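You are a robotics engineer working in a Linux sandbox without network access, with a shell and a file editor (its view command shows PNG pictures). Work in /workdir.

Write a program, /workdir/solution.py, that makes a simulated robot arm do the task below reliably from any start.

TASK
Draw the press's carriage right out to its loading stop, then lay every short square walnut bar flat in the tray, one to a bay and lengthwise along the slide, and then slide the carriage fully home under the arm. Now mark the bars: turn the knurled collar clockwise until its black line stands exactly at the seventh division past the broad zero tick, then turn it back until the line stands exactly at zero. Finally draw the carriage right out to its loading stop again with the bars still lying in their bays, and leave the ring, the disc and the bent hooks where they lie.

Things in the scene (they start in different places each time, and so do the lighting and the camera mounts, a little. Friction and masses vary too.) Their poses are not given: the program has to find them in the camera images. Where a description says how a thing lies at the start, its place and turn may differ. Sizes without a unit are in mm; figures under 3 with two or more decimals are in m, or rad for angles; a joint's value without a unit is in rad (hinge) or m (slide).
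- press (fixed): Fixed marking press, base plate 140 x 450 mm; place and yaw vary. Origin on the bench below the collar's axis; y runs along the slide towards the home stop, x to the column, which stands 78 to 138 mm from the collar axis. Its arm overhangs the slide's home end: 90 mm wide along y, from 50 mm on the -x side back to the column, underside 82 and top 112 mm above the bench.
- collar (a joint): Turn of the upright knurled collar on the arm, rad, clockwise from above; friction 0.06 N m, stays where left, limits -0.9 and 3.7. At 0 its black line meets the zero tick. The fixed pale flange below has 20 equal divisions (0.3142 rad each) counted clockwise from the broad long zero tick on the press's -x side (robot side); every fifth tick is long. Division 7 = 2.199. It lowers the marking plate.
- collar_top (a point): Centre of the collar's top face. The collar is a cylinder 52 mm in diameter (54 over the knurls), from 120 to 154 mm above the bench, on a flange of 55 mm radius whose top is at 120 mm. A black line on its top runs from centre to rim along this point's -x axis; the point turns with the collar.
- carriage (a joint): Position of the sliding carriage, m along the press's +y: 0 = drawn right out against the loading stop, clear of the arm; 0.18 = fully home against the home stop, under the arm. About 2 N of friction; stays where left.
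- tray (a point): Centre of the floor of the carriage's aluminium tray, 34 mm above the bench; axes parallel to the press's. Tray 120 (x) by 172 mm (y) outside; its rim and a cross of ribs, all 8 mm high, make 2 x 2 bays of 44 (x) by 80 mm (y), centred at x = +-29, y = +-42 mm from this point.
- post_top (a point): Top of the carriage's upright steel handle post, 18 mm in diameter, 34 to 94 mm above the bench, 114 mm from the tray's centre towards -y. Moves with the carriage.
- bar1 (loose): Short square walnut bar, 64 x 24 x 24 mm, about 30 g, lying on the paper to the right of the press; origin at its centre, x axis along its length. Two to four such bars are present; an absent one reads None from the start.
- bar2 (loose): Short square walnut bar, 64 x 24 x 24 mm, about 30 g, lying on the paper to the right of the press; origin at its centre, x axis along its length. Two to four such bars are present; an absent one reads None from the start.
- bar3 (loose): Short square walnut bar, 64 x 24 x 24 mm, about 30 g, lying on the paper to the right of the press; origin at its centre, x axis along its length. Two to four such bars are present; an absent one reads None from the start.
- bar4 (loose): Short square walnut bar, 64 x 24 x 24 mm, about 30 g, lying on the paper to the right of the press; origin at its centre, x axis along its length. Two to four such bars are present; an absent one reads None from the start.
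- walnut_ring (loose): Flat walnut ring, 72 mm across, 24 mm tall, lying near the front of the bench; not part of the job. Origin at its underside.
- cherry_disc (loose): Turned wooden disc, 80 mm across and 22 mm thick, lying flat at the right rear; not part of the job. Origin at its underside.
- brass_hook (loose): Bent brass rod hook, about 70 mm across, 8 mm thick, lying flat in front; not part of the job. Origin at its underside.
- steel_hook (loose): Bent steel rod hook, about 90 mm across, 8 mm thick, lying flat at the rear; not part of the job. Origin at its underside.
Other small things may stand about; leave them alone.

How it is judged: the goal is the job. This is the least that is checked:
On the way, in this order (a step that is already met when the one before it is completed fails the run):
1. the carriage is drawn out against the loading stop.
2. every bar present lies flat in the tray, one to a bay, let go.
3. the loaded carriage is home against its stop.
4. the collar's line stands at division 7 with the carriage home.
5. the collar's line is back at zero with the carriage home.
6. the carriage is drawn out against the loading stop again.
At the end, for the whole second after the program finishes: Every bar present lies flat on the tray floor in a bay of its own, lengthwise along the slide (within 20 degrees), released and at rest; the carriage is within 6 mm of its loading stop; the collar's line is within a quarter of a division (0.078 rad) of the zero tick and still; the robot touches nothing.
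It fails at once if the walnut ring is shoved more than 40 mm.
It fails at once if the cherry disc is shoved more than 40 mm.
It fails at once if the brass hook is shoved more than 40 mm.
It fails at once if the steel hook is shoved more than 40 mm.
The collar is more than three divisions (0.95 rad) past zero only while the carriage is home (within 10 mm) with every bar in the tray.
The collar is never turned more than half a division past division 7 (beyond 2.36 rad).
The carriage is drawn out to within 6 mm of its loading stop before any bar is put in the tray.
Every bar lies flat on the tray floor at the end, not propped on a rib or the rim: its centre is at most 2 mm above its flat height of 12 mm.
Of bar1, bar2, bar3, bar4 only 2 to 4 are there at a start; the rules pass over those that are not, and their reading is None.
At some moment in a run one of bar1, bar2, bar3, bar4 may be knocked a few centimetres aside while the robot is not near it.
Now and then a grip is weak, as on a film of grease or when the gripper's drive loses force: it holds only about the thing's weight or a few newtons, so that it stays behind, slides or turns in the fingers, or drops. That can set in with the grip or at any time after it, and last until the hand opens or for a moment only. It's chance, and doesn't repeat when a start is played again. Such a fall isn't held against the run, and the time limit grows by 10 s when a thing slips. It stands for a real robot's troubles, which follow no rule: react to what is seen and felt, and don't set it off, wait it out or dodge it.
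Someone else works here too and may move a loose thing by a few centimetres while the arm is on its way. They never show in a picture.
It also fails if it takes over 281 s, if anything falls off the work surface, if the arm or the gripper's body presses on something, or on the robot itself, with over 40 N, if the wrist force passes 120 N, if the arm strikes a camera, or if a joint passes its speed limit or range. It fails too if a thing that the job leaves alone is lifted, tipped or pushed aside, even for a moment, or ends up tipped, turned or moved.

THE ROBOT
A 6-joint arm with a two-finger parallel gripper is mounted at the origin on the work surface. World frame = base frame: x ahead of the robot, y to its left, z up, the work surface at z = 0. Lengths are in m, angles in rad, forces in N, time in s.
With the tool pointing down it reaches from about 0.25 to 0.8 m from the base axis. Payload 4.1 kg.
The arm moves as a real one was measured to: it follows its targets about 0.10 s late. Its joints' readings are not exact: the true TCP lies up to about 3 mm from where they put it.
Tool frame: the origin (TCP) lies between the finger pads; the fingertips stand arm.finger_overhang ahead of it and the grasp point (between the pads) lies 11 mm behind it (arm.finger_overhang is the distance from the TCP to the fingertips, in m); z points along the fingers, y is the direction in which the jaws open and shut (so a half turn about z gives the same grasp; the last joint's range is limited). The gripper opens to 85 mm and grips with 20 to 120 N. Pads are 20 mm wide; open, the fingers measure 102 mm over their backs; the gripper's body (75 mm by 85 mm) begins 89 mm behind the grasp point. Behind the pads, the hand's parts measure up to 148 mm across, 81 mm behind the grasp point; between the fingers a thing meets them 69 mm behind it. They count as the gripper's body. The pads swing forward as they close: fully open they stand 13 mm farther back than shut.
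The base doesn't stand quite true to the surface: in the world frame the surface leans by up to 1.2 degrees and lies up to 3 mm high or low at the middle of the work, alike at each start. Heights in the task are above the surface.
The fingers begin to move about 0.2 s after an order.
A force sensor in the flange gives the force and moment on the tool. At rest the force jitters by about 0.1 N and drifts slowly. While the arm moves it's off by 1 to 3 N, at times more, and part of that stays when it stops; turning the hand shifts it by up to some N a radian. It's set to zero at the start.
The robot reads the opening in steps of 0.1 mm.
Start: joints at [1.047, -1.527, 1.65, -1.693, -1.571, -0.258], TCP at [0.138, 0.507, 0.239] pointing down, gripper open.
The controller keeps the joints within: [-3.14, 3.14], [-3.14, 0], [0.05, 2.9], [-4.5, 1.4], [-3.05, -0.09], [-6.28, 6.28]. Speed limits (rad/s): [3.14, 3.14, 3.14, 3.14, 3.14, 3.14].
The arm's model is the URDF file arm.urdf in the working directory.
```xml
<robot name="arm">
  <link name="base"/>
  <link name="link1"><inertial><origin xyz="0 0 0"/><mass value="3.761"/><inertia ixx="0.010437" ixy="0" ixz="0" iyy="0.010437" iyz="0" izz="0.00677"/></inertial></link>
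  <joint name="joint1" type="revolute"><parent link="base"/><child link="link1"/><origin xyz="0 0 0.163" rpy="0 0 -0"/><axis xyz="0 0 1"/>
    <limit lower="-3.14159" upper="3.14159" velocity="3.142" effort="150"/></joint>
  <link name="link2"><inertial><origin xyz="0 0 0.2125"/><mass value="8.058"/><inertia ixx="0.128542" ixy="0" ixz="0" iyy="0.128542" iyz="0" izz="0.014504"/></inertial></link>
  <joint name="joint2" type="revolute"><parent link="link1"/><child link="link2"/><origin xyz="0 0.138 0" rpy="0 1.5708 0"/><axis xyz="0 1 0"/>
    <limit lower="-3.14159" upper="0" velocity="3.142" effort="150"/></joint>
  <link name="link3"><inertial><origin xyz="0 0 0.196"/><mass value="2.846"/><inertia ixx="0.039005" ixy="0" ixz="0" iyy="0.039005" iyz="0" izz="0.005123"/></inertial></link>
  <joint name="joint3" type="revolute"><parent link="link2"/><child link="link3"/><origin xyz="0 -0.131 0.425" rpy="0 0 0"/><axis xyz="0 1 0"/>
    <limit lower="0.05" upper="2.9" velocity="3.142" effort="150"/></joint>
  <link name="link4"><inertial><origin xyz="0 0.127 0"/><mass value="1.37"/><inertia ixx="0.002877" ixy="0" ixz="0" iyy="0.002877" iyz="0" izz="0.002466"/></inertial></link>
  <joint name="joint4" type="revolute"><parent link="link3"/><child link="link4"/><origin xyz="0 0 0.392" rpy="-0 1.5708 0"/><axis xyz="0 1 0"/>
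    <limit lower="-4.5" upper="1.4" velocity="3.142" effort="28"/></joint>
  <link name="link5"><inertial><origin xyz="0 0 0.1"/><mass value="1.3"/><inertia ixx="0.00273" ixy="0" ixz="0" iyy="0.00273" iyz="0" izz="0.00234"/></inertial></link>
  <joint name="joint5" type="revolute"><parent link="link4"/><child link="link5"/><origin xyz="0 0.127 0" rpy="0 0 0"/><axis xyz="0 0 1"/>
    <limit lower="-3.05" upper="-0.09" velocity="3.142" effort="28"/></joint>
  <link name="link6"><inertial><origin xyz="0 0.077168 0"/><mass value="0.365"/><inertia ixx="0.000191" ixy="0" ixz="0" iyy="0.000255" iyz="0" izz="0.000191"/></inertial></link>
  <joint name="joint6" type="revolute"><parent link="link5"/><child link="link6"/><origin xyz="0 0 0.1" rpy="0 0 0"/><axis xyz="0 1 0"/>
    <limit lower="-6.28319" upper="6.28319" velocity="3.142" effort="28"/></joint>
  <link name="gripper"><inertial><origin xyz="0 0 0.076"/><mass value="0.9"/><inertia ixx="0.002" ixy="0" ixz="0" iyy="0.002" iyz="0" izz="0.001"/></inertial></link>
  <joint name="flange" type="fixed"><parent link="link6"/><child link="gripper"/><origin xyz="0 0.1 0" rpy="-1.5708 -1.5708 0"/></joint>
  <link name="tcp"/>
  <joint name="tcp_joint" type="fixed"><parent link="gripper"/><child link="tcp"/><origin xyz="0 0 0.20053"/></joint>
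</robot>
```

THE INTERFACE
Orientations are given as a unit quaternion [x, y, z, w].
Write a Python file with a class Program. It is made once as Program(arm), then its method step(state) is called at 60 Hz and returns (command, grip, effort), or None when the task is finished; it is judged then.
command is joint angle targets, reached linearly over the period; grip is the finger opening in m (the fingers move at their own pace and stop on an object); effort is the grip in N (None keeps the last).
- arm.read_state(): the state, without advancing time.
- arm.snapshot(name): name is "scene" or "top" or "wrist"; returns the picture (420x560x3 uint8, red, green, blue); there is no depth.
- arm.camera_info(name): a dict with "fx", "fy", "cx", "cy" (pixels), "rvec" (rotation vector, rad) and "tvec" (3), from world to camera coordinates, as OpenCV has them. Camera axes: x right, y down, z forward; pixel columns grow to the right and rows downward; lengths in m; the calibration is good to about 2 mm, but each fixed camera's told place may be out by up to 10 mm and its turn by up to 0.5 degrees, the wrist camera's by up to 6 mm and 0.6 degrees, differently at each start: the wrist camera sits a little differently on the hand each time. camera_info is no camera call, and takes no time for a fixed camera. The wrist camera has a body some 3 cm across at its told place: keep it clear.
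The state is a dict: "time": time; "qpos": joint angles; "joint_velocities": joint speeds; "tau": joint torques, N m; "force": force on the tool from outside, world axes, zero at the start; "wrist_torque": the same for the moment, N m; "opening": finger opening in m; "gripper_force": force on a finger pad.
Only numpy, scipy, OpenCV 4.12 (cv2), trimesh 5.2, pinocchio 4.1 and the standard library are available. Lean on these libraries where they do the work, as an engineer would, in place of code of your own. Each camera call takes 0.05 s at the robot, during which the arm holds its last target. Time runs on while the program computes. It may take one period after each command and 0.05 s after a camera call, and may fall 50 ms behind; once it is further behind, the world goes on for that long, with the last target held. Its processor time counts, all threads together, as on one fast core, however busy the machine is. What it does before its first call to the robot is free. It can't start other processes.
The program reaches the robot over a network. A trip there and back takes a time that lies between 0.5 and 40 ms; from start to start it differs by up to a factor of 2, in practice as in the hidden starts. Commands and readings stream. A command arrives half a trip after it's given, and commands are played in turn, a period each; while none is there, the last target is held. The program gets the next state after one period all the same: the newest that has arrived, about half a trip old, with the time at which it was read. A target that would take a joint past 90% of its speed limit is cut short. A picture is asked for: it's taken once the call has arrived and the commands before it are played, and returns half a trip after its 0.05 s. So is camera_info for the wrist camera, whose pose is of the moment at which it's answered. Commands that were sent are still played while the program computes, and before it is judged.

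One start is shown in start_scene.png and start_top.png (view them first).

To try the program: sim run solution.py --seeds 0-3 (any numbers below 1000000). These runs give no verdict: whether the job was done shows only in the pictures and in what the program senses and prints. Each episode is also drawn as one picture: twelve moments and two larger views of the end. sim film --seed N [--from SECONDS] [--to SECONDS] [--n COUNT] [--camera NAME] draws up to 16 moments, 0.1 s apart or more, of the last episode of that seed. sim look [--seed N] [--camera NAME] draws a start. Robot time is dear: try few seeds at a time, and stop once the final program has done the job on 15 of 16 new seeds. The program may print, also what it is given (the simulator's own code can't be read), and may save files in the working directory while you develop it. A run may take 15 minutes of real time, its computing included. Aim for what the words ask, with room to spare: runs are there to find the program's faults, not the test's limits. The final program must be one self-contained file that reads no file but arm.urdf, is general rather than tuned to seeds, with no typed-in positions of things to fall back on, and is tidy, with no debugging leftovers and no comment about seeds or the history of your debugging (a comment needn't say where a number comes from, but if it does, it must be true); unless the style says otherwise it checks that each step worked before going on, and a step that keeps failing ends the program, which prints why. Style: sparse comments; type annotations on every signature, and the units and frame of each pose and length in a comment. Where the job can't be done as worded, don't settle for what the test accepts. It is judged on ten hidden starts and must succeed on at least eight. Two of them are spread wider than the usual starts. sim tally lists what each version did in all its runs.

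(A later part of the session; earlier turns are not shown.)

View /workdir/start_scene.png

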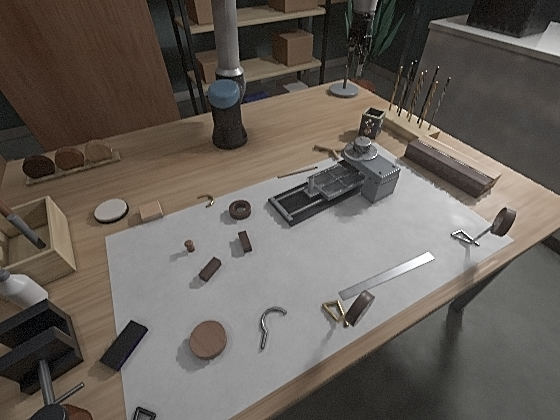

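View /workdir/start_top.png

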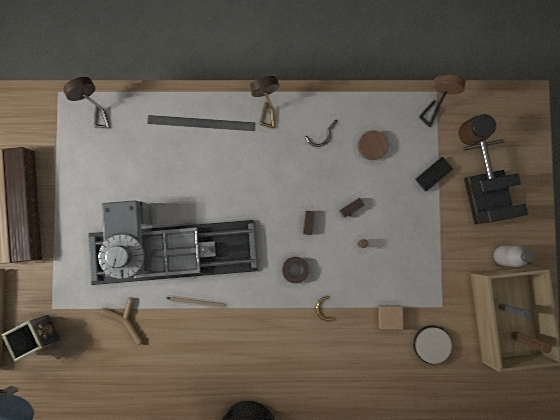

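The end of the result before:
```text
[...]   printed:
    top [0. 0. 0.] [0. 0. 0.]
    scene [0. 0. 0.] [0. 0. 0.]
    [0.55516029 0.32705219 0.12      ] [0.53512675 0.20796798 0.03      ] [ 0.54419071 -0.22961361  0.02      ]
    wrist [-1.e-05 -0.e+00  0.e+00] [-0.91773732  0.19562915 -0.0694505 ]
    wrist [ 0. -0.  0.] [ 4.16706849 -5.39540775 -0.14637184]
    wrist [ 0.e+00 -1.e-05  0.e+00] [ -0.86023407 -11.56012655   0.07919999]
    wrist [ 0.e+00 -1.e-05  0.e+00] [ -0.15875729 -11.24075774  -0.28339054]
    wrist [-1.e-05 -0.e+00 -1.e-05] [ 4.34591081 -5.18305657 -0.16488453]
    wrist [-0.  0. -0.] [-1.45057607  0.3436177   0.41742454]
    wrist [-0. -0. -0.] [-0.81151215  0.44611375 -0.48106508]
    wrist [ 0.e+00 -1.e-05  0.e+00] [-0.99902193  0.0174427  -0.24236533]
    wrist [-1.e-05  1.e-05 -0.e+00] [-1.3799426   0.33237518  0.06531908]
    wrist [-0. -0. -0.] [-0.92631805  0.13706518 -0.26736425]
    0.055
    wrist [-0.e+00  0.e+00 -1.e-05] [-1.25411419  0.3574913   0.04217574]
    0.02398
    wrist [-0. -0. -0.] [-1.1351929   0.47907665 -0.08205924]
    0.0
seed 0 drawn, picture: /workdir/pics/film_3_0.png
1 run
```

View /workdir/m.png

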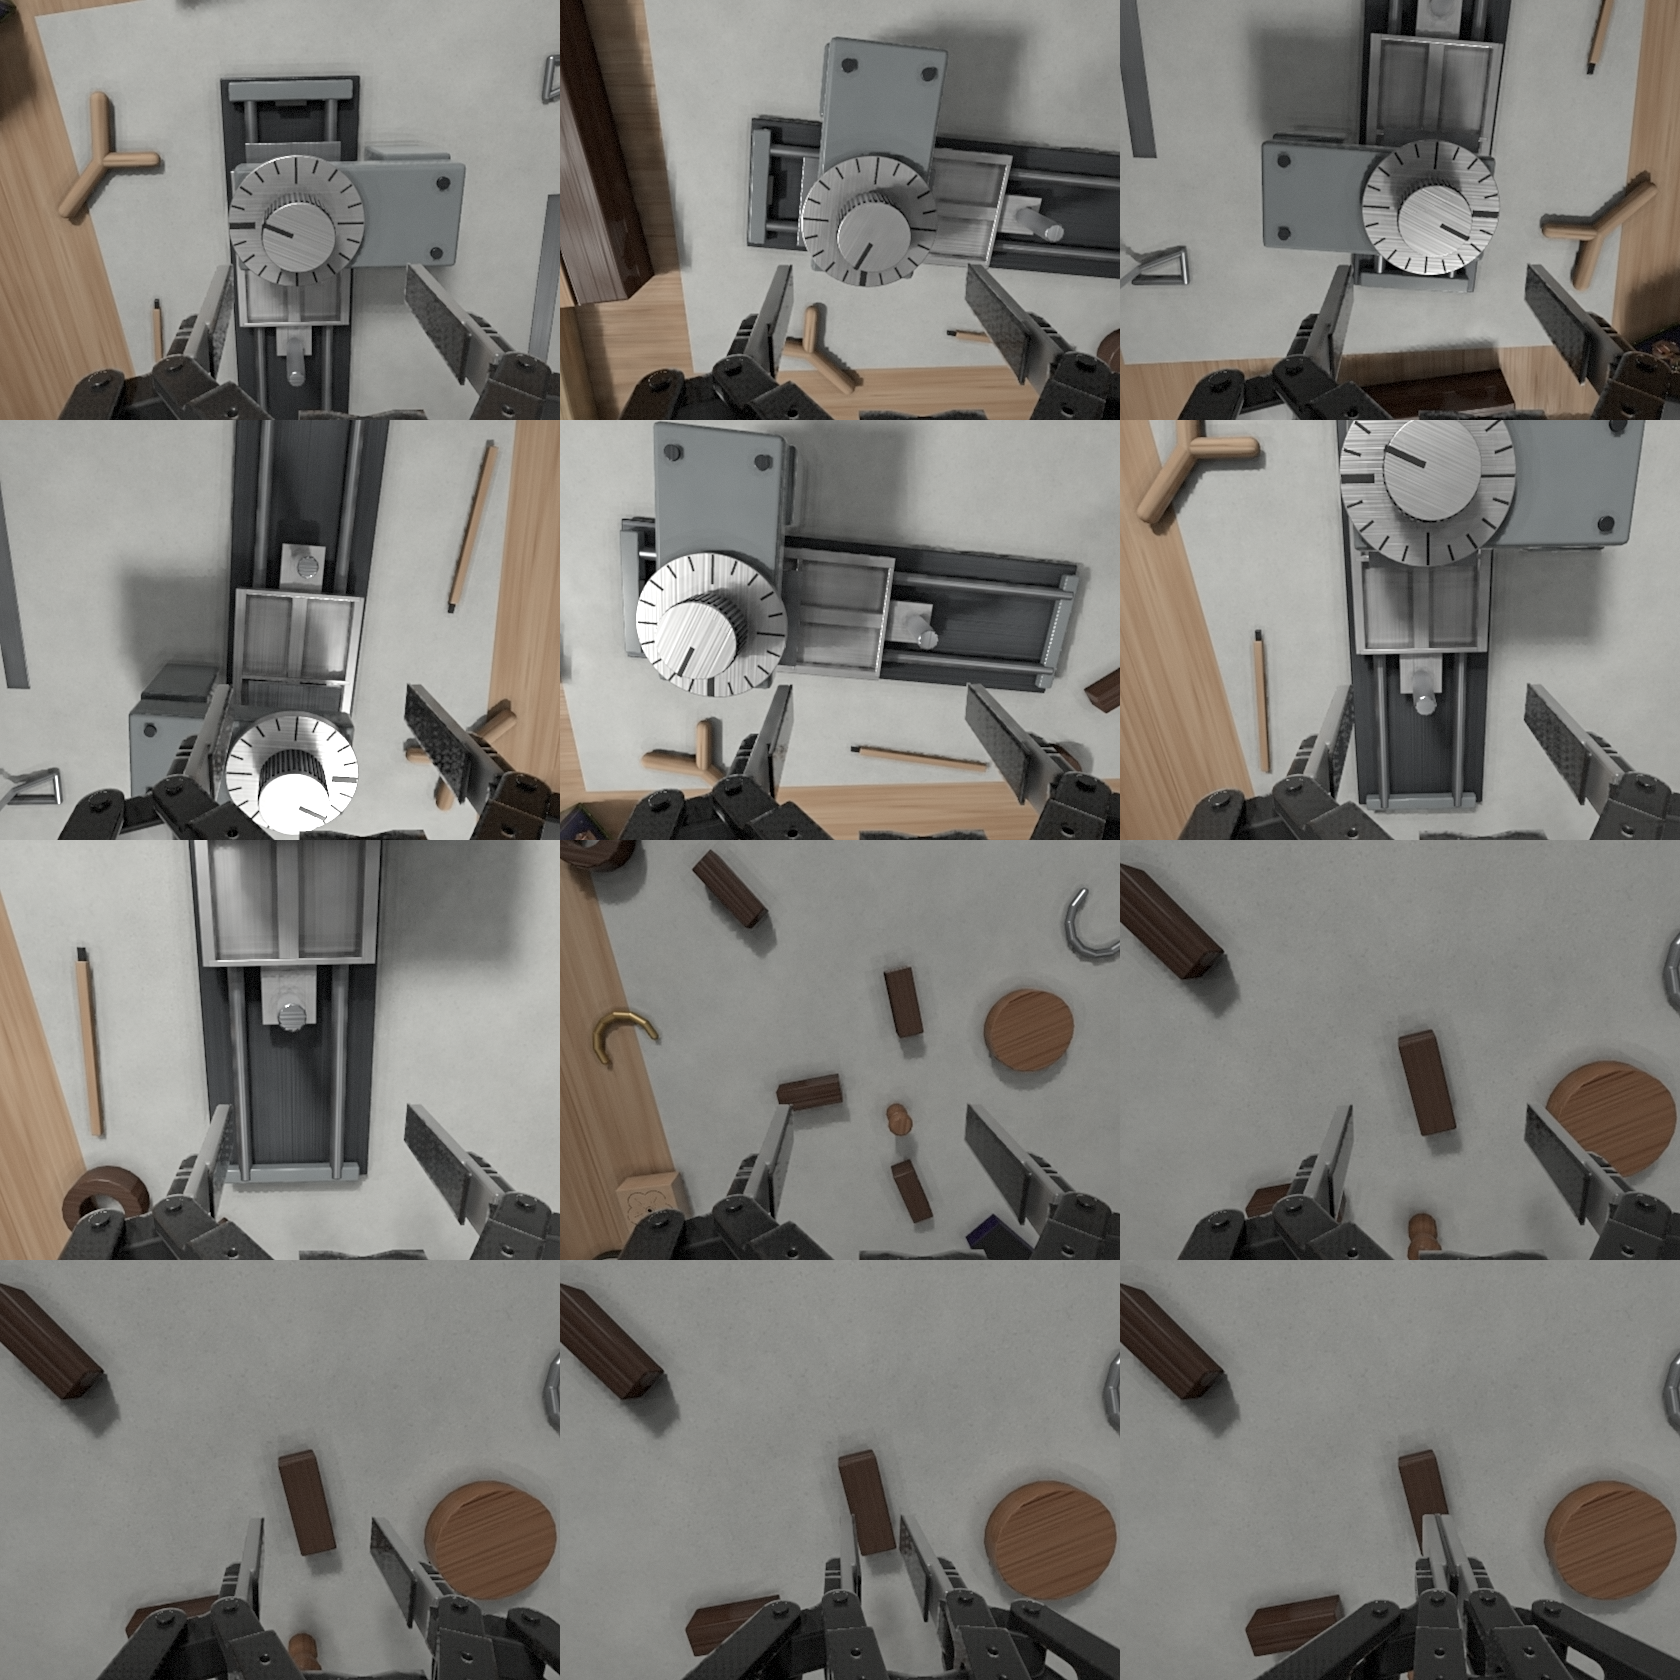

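```bash
cd /workdir; cat > geo.py <<'E'
import cv2,numpy as np,pickle
def ext(c):
    C=np.eye(4); C[:3,:3]=cv2.Rodrigues(np.array(c['rvec']))[0]; C[:3,3]=c['tvec']; return np.linalg.inv(C)
def ortho(x,z,c0,yaw,w,h,res):
    c=x['c']; u,v=np.meshgrid((np.arange(w)-w/2)*res,-(np.arange(h)-h/2)*res)
    P=np.stack([c0[0]+u*np.cos(yaw)-v*np.sin(yaw),c0[1]+u*np.sin(yaw)+v*np.cos(yaw),0*u+z],-1)
    C=np.linalg.inv(ext(c)); Q=P@C[:3,:3].T+C[:3,3]
    return cv2.remap(x['im'],(Q[...,0]/Q[...,2]*c['fx']+c['cx']).astype('f4'),(Q[...,1]/Q[...,2]*c['fy']+c['cy']).astype('f4'),cv2.INTER_CUBIC)
E
python3 -c "
from geo import *
r=pickle.load(open('d/p1.pkl','rb'))
a=[ortho(r[i],.12,(.555,.327),-.1,560,560,.00025) for i in (0,2,3,4,6,7)]
cv2.imwrite('m.png',np.vstack([np.hstack(a[:3]),np.hstack(a[3:])])[...,::-1])
a=[ortho(r[i],z,(.543,.21),-.1,400,1100,.0005) for i,z in ((0,.012),(5,.042),(6,.012),(8,.042))]
cv2.imwrite('m2.png',np.hstack(a)[...,::-1])
for x in r[2:]: print((np.linalg.inv(x['T'])@ext(x['c']))[:3,3])
"
```

View /workdir/m.png

View /workdir/m2.png

```text
[ 0.08005346 -0.01717173 -0.18138358]
[ 0.08005132 -0.0171803  -0.1813808 ]
[ 0.08004916 -0.01717313 -0.1813807 ]
[ 0.08005046 -0.01717705 -0.18138391]
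[ 0.08005555 -0.01717625 -0.1813981 ]
[ 0.08005217 -0.01717672 -0.18138704]
[ 0.08005395 -0.01717773 -0.18138709]
[ 0.08005955 -0.01718053 -0.18138268]
[ 0.08005081 -0.01717393 -0.1813835 ]
[ 0.08005834 -0.01717536 -0.18138502]
[ 0.08005532 -0.0171736  -0.18138894]
[ 0.08005806 -0.01717636 -0.181385  ]
```

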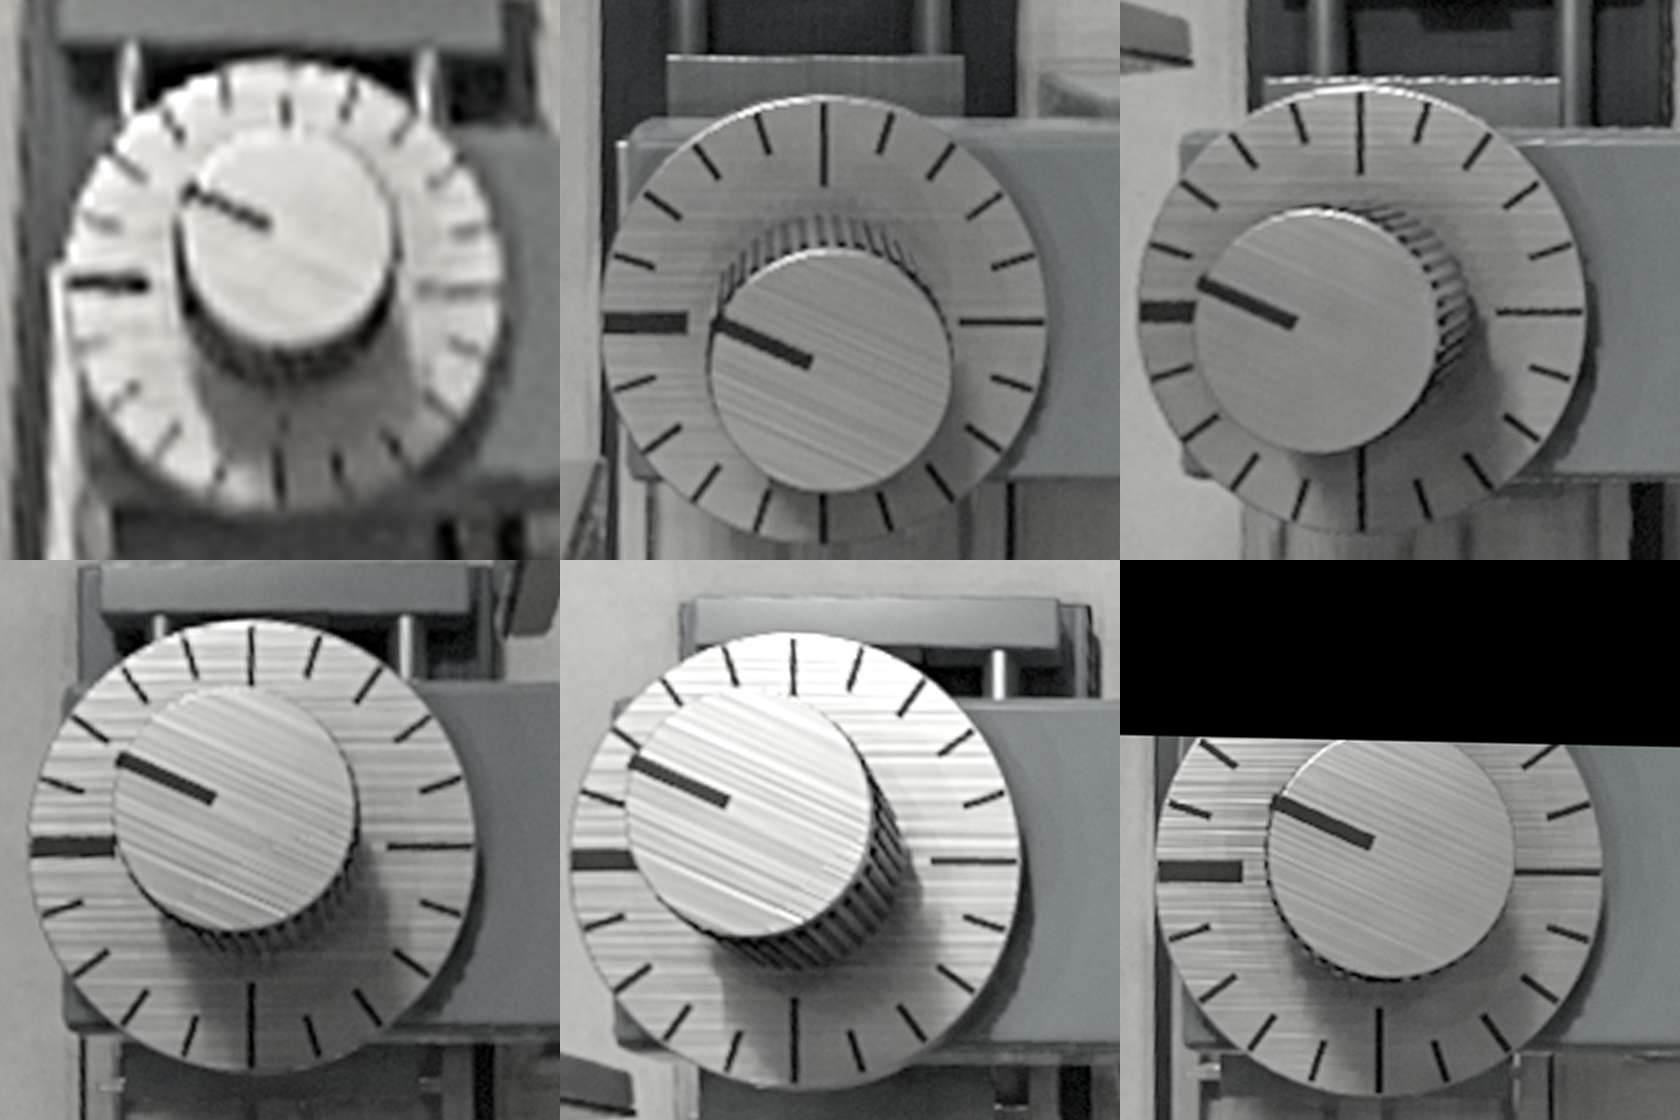

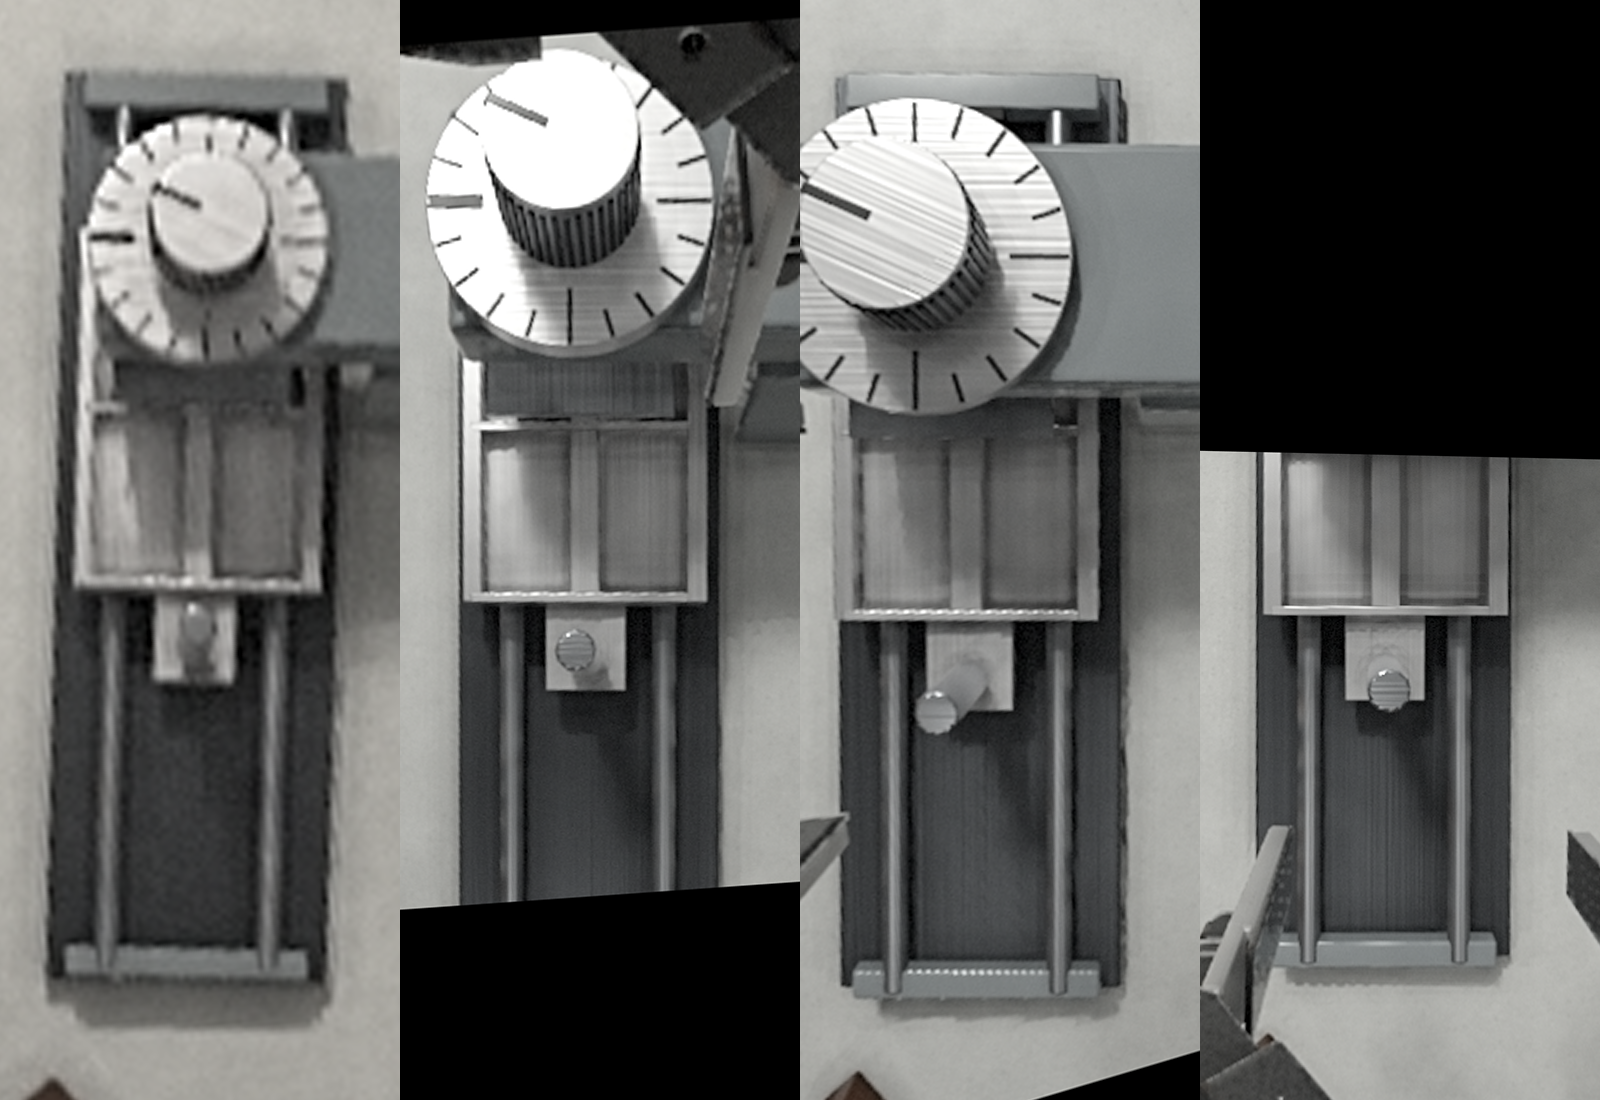

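```bash
cd /workdir; cat > t1.py <<'E'
from geo import *
from scipy.optimize import least_squares
from scipy.spatial.transform import Rotation as Rot
np.set_printoptions(precision=4,suppress=True,linewidth=150)
r=pickle.load(open('d/p1.pkl','rb'))
def se3(v):
    T=np.eye(4); T[:3,:3]=Rot.from_rotvec(v[3:]).as_matrix(); T[:3,3]=v[:3]; return T
def ap(T,P): return P@T[:3,:3].T+T[:3,3]
c=r[2]['c']; K=np.array([c['fx'],c['fy']]); cc=np.array([c['cx'],c['cy']])
def proj(C,P):
    Q=ap(np.linalg.inv(C),P); return Q[...,:2]/Q[...,2:]*K+cc
def samp(im,C,P):
    uv=proj(C,P).astype('f4'); return cv2.remap(im,uv[...,0],uv[...,1],cv2.INTER_LINEAR)
M0=np.linalg.inv(r[2]['T'])@ext(c); P0=se3(np.array([.55,.322,0,0,0,-.1]))
def grid(xs,ys,z):
    X,Y=np.meshgrid(xs,ys); return np.stack([X,Y,0*X+z],-1)
def ticks(g,C):
    xs=np.arange(-170,171)*.0005; o=samp(g,C,grid(xs,xs,.12))
    cl=cv2.morphologyEx(o,cv2.MORPH_CLOSE,np.ones((9,9))); d=np.minimum(1-o/np.maximum(cl,1),.5)
    d=cv2.GaussianBlur(d,(0,0),1.5)
    t=np.zeros((221,221),'f4')
    for k in range(20):
        u=np.array([np.cos(k*np.pi/10),np.sin(k*np.pi/10)]); cv2.line(t,tuple(np.rint(110+u*86).astype(int)),tuple(np.rint(110+u*107).astype(int)),1,3)
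    Y,X=np.mgrid[-110:111,-110:111]; m=(np.hypot(X,Y)>84)&(np.hypot(X,Y)<109); t=(t-t[m].mean())*m
    s=cv2.matchTemplate(d,t.astype('f4'),cv2.TM_CCORR); _,mx,_,l=cv2.minMaxLoc(s); c0=(np.array(l)-60)*.0005
    out=[]
    a=np.arange(-30,31)*1e-4; b=np.arange(-25,26)*1e-4
    tp=cv2.GaussianBlur(-((a[None]>0)&(abs(b[:,None])<.00075)).astype('f4'),(0,0),4)
    for k in range(20):
        if k%5==0: continue
        T=se3(np.array([*c0,0,0,0,k*np.pi/10]))
        p=samp(g,C,ap(T,grid(.043+np.arange(-55,56)*1e-4,np.arange(-50,51)*1e-4,.12)))
        _,q,_,l=cv2.minMaxLoc(cv2.matchTemplate(p,tp,cv2.TM_CCOEFF_NORMED))
        if q>.75 and 0<min(l) and max(l)<50:
            out.append((ap(se3(np.array([0,0,0,0,0,k*np.pi/10])),np.array([.043,0,.12])),proj(C,ap(T,np.array([.043+(l[0]-25)*1e-4,(l[1]-25)*1e-4,.12])))))
    print(mx,c0,len(out)); return out
obs=[]
for i in (2,3,4,5,6,7):
    x=r[i]; o=ticks(cv2.cvtColor(x['im'],cv2.COLOR_RGB2GRAY).astype('f4'),np.linalg.inv(P0)@x['T']@M0)
    if len(o)>5: obs.append((x['T'],np.array([a for a,b in o]),np.array([b for a,b in o])))
def res(v):
    M=M0@se3(v[:6]); P=P0@se3(v[6:12])
    return np.concatenate([(proj(np.linalg.inv(P)@T@M,a*[1+v[12],1+v[12],1])-b).ravel()/.3 for T,a,b in obs]+[v[:6]/([.004]*3+[.007]*3),v[8:11]/[.005,.02,.02]])
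f=least_squares(res,np.zeros(13),loss='soft_l1',x_scale=.01); print(f.x, np.sqrt(np.diag(np.linalg.inv(f.jac.T@f.jac))),f.fun[:-9].std()*.3,sep='\n')
M=M0@se3(f.x[:6]); P=P0@se3(f.x[6:12]); pickle.dump((M,P),open('d/cal.pkl','wb'))
ims=[]
for i,z in ((2,.012),(6,.012),(8,.012),(5,.042),(8,.042),(8,.034),(8,.094)):
    im=samp(r[i]['im'],np.linalg.inv(P)@r[i]['T']@M,grid(np.arange(-120,120)/1500,np.arange(200,-560,-1)/1500,z)).copy()
    im=cv2.resize(im,None,fx=1.333,fy=1.333)
    for y in range(120,-370,-20): cv2.putText(im,str(y),(0,int((133.3-y)*2)),0,.35,(255,0,0)); cv2.line(im,(0,int((133.3-y)*2)),(320,int((133.3-y)*2)),(255,0,0) if y%100==0 else (0,160,0))
    for x in (-70,-60,-20,0,20,60,70): cv2.line(im,(160+2*x,0),(160+2*x,1100),(0,0,255))
    ims.append(im)
cv2.imwrite('m.png',np.hstack(ims)[...,::-1])
for n,i,pts in (('bar',9,[(170,50),(343,160),(250,250),(350,350)]),('disc',9,[(470,190)]),('knob',9,[(340,280)]),('wood',9,[(20,250)]),('paper',9,[(250,150),(352,205)]),('ring',9,[(55,20)]),('tbar',0,[(323,207),(278,260),(353,245)]),('twood',0,[(300,350),(200,380)]),('tpaper',0,[(250,170)]),('tdisc',0,[(340,162)])):
    print(n,[r[i]['im'][v-1:v+2,u-1:u+2].reshape(-1,3).mean(0).round() for u,v in pts])
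E
python3 t1.py
```

View /workdir/m.png

```text
536.3865356445312 [ 0.0005 -0.005 ] 15
540.126220703125 [-0.0055 -0.0025] 16
517.5459594726562 [-0.003  0.004] 16
373.2547302246094 [-0.0045  0.007 ] 13
457.07049560546875 [-0.007  0.   ] 13
355.3140563964844 [-0.001  -0.0025] 12
[-0.0025 -0.0024  0.0015  0.0041  0.0046  0.0149 -0.0008  0.0006  0.0036  0.0083 -0.0023 -0.0149  0.0079]
[0.0004 0.001  0.0036 0.0013 0.0013 0.0006 0.0003 0.0003 0.0037 0.0029 0.0025 0.0008 0.0008]
0.16115414552567964
bar [array([54., 42., 36.]), array([61., 47., 39.]), array([60., 46., 39.]), array([52., 39., 32.])]
disc [array([100.,  75.,  58.])]
knob [array([96., 71., 54.])]
wood [array([124., 103.,  82.])]
paper [array([139., 140., 136.]), array([88., 88., 85.])]
ring [array([26., 16., 11.])]
tbar [array([70., 54., 46.]), array([66., 52., 45.]), array([67., 52., 45.])]
twood [array([130., 102.,  78.]), array([95., 75., 56.])]
tpaper [array([166., 164., 157.])]
tdisc [array([108.,  79.,  58.])]
```

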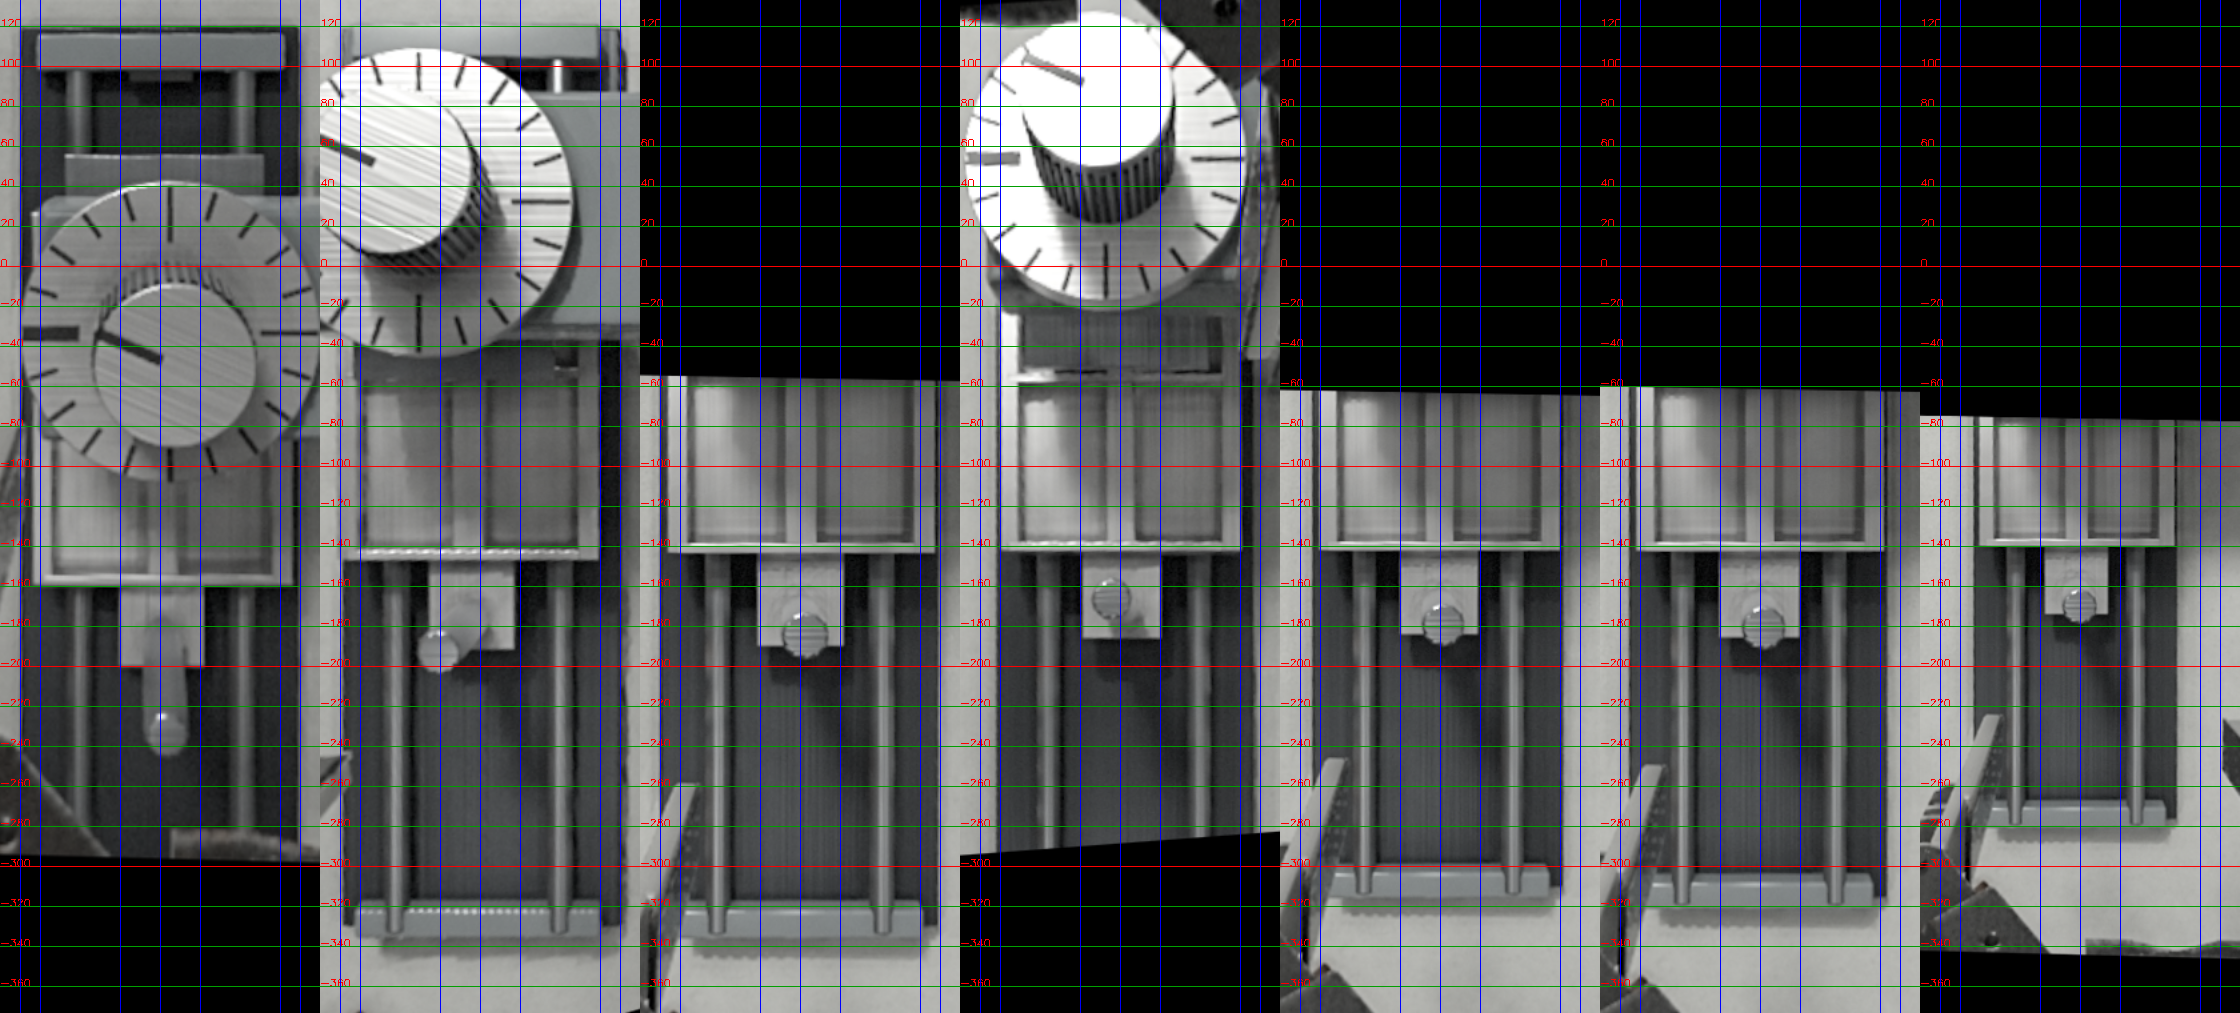

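```bash
cd /workdir; cat > t2.py <<'E'
from geo import *
r=pickle.load(open('d/p1.pkl','rb'))
def wal(im):
    f=cv2.GaussianBlur(im.astype('f4'),(0,0),.7); g=f.mean(2)
    grey=(f.max(2)-f.min(2)<.15*g); lv=np.percentile(g[grey],70); pap=np.median(f[grey&(g>.85*lv)],0)
    f=f/pap; red=(f[...,0]-f[...,1])/(f[...,0]+f[...,1]+.03); print(pap)
    v=f.mean(2)
    return np.dstack([np.clip(red/.15,0,1),np.clip(v,0,1),np.clip((red-.03)/.05,0,1)*np.clip((.68-v)/.2,0,1)])
ims=[cv2.imread(f'pics/look_{i}.png')[...,::-1] for i in (8,9,11,12,14,15,18,19)]+[r[i]['im'] for i in (9,10,8,6)]
o=[(np.hstack([w[...,0],w[...,2]])*255).astype('u1') for w in map(wal,ims)]
cv2.imwrite('m.png',np.vstack([np.hstack(o[i:i+2]) for i in range(0,12,2)]))
E
python3 t2.py
```

View /workdir/m.png

```text
[140.2933  136.68567 125.1792 ]
[155.40762 153.19118 150.90596]
[161.31401 157.10184 150.49829]
[135.20296 129.90358 122.58723]
[161.83041 160.40259 152.5748 ]
[137.95078 133.85854 129.09106]
[157.5972  154.41571 147.75087]
[148.0562  147.82109 141.81453]
[137.71281 138.09756 134.38168]
[135.36478 135.8611  132.28828]
[183.19315 183.73042 179.25774]
[181.19336 181.59941 177.36768]
```

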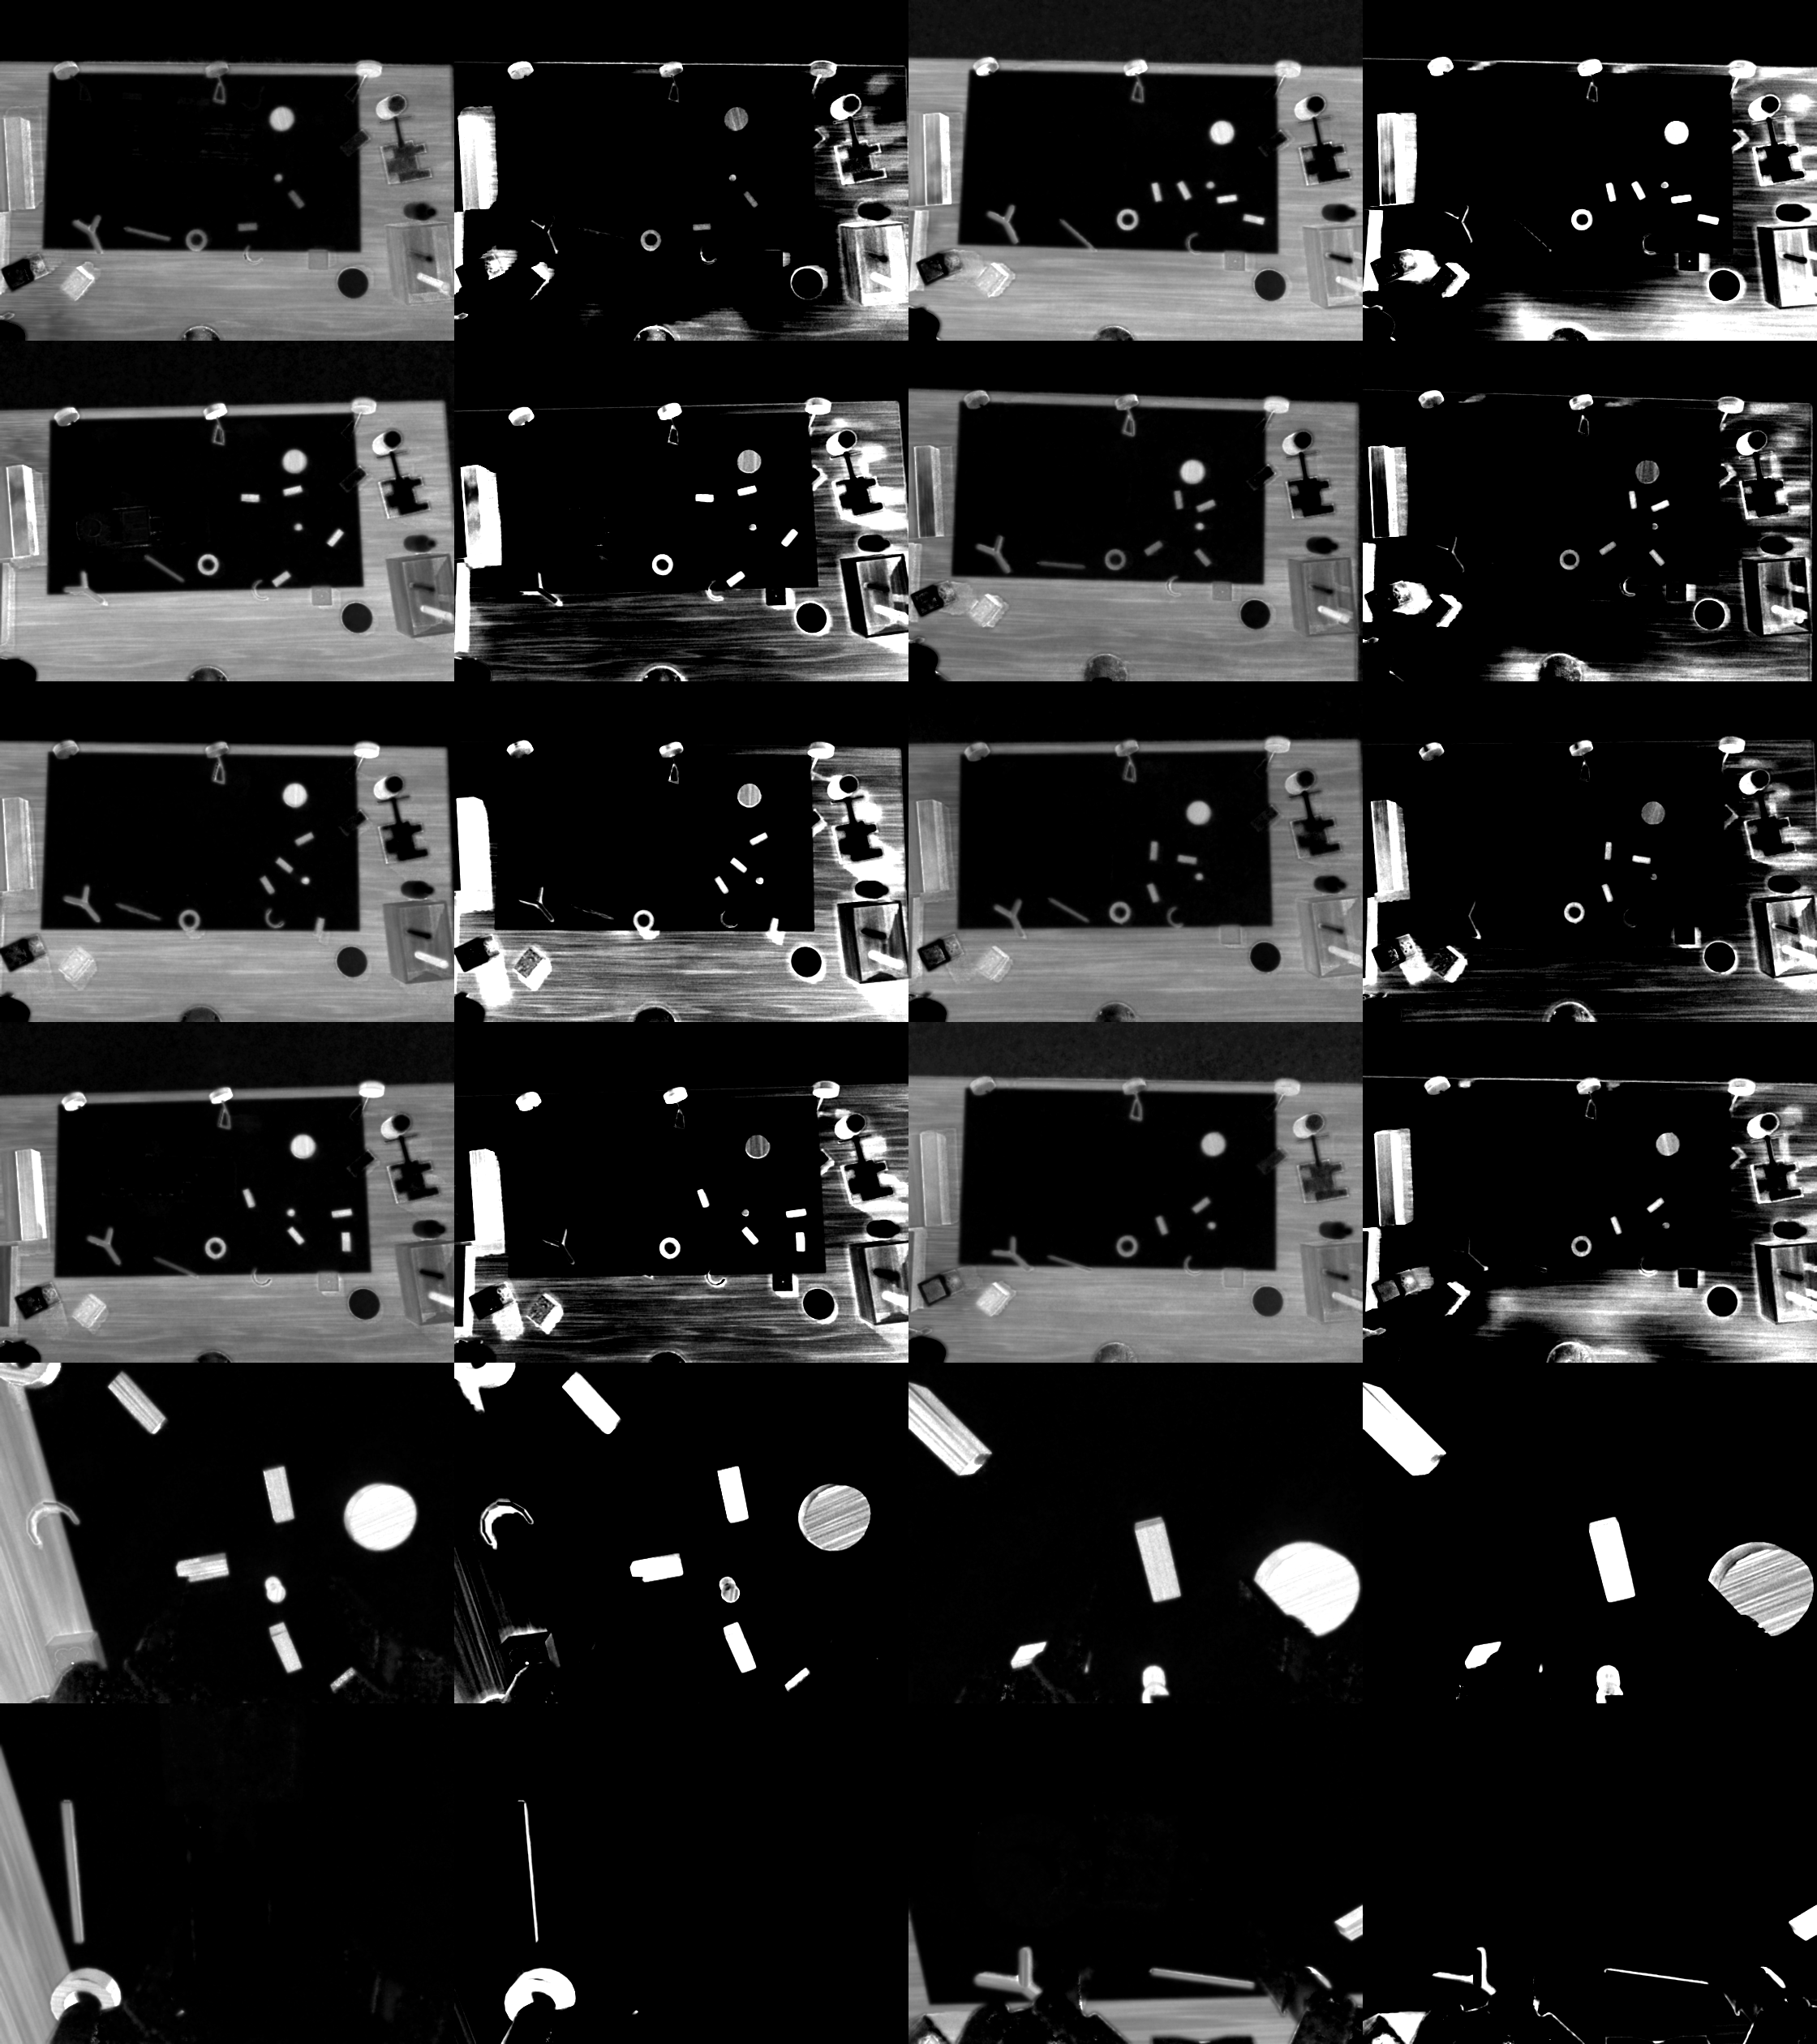

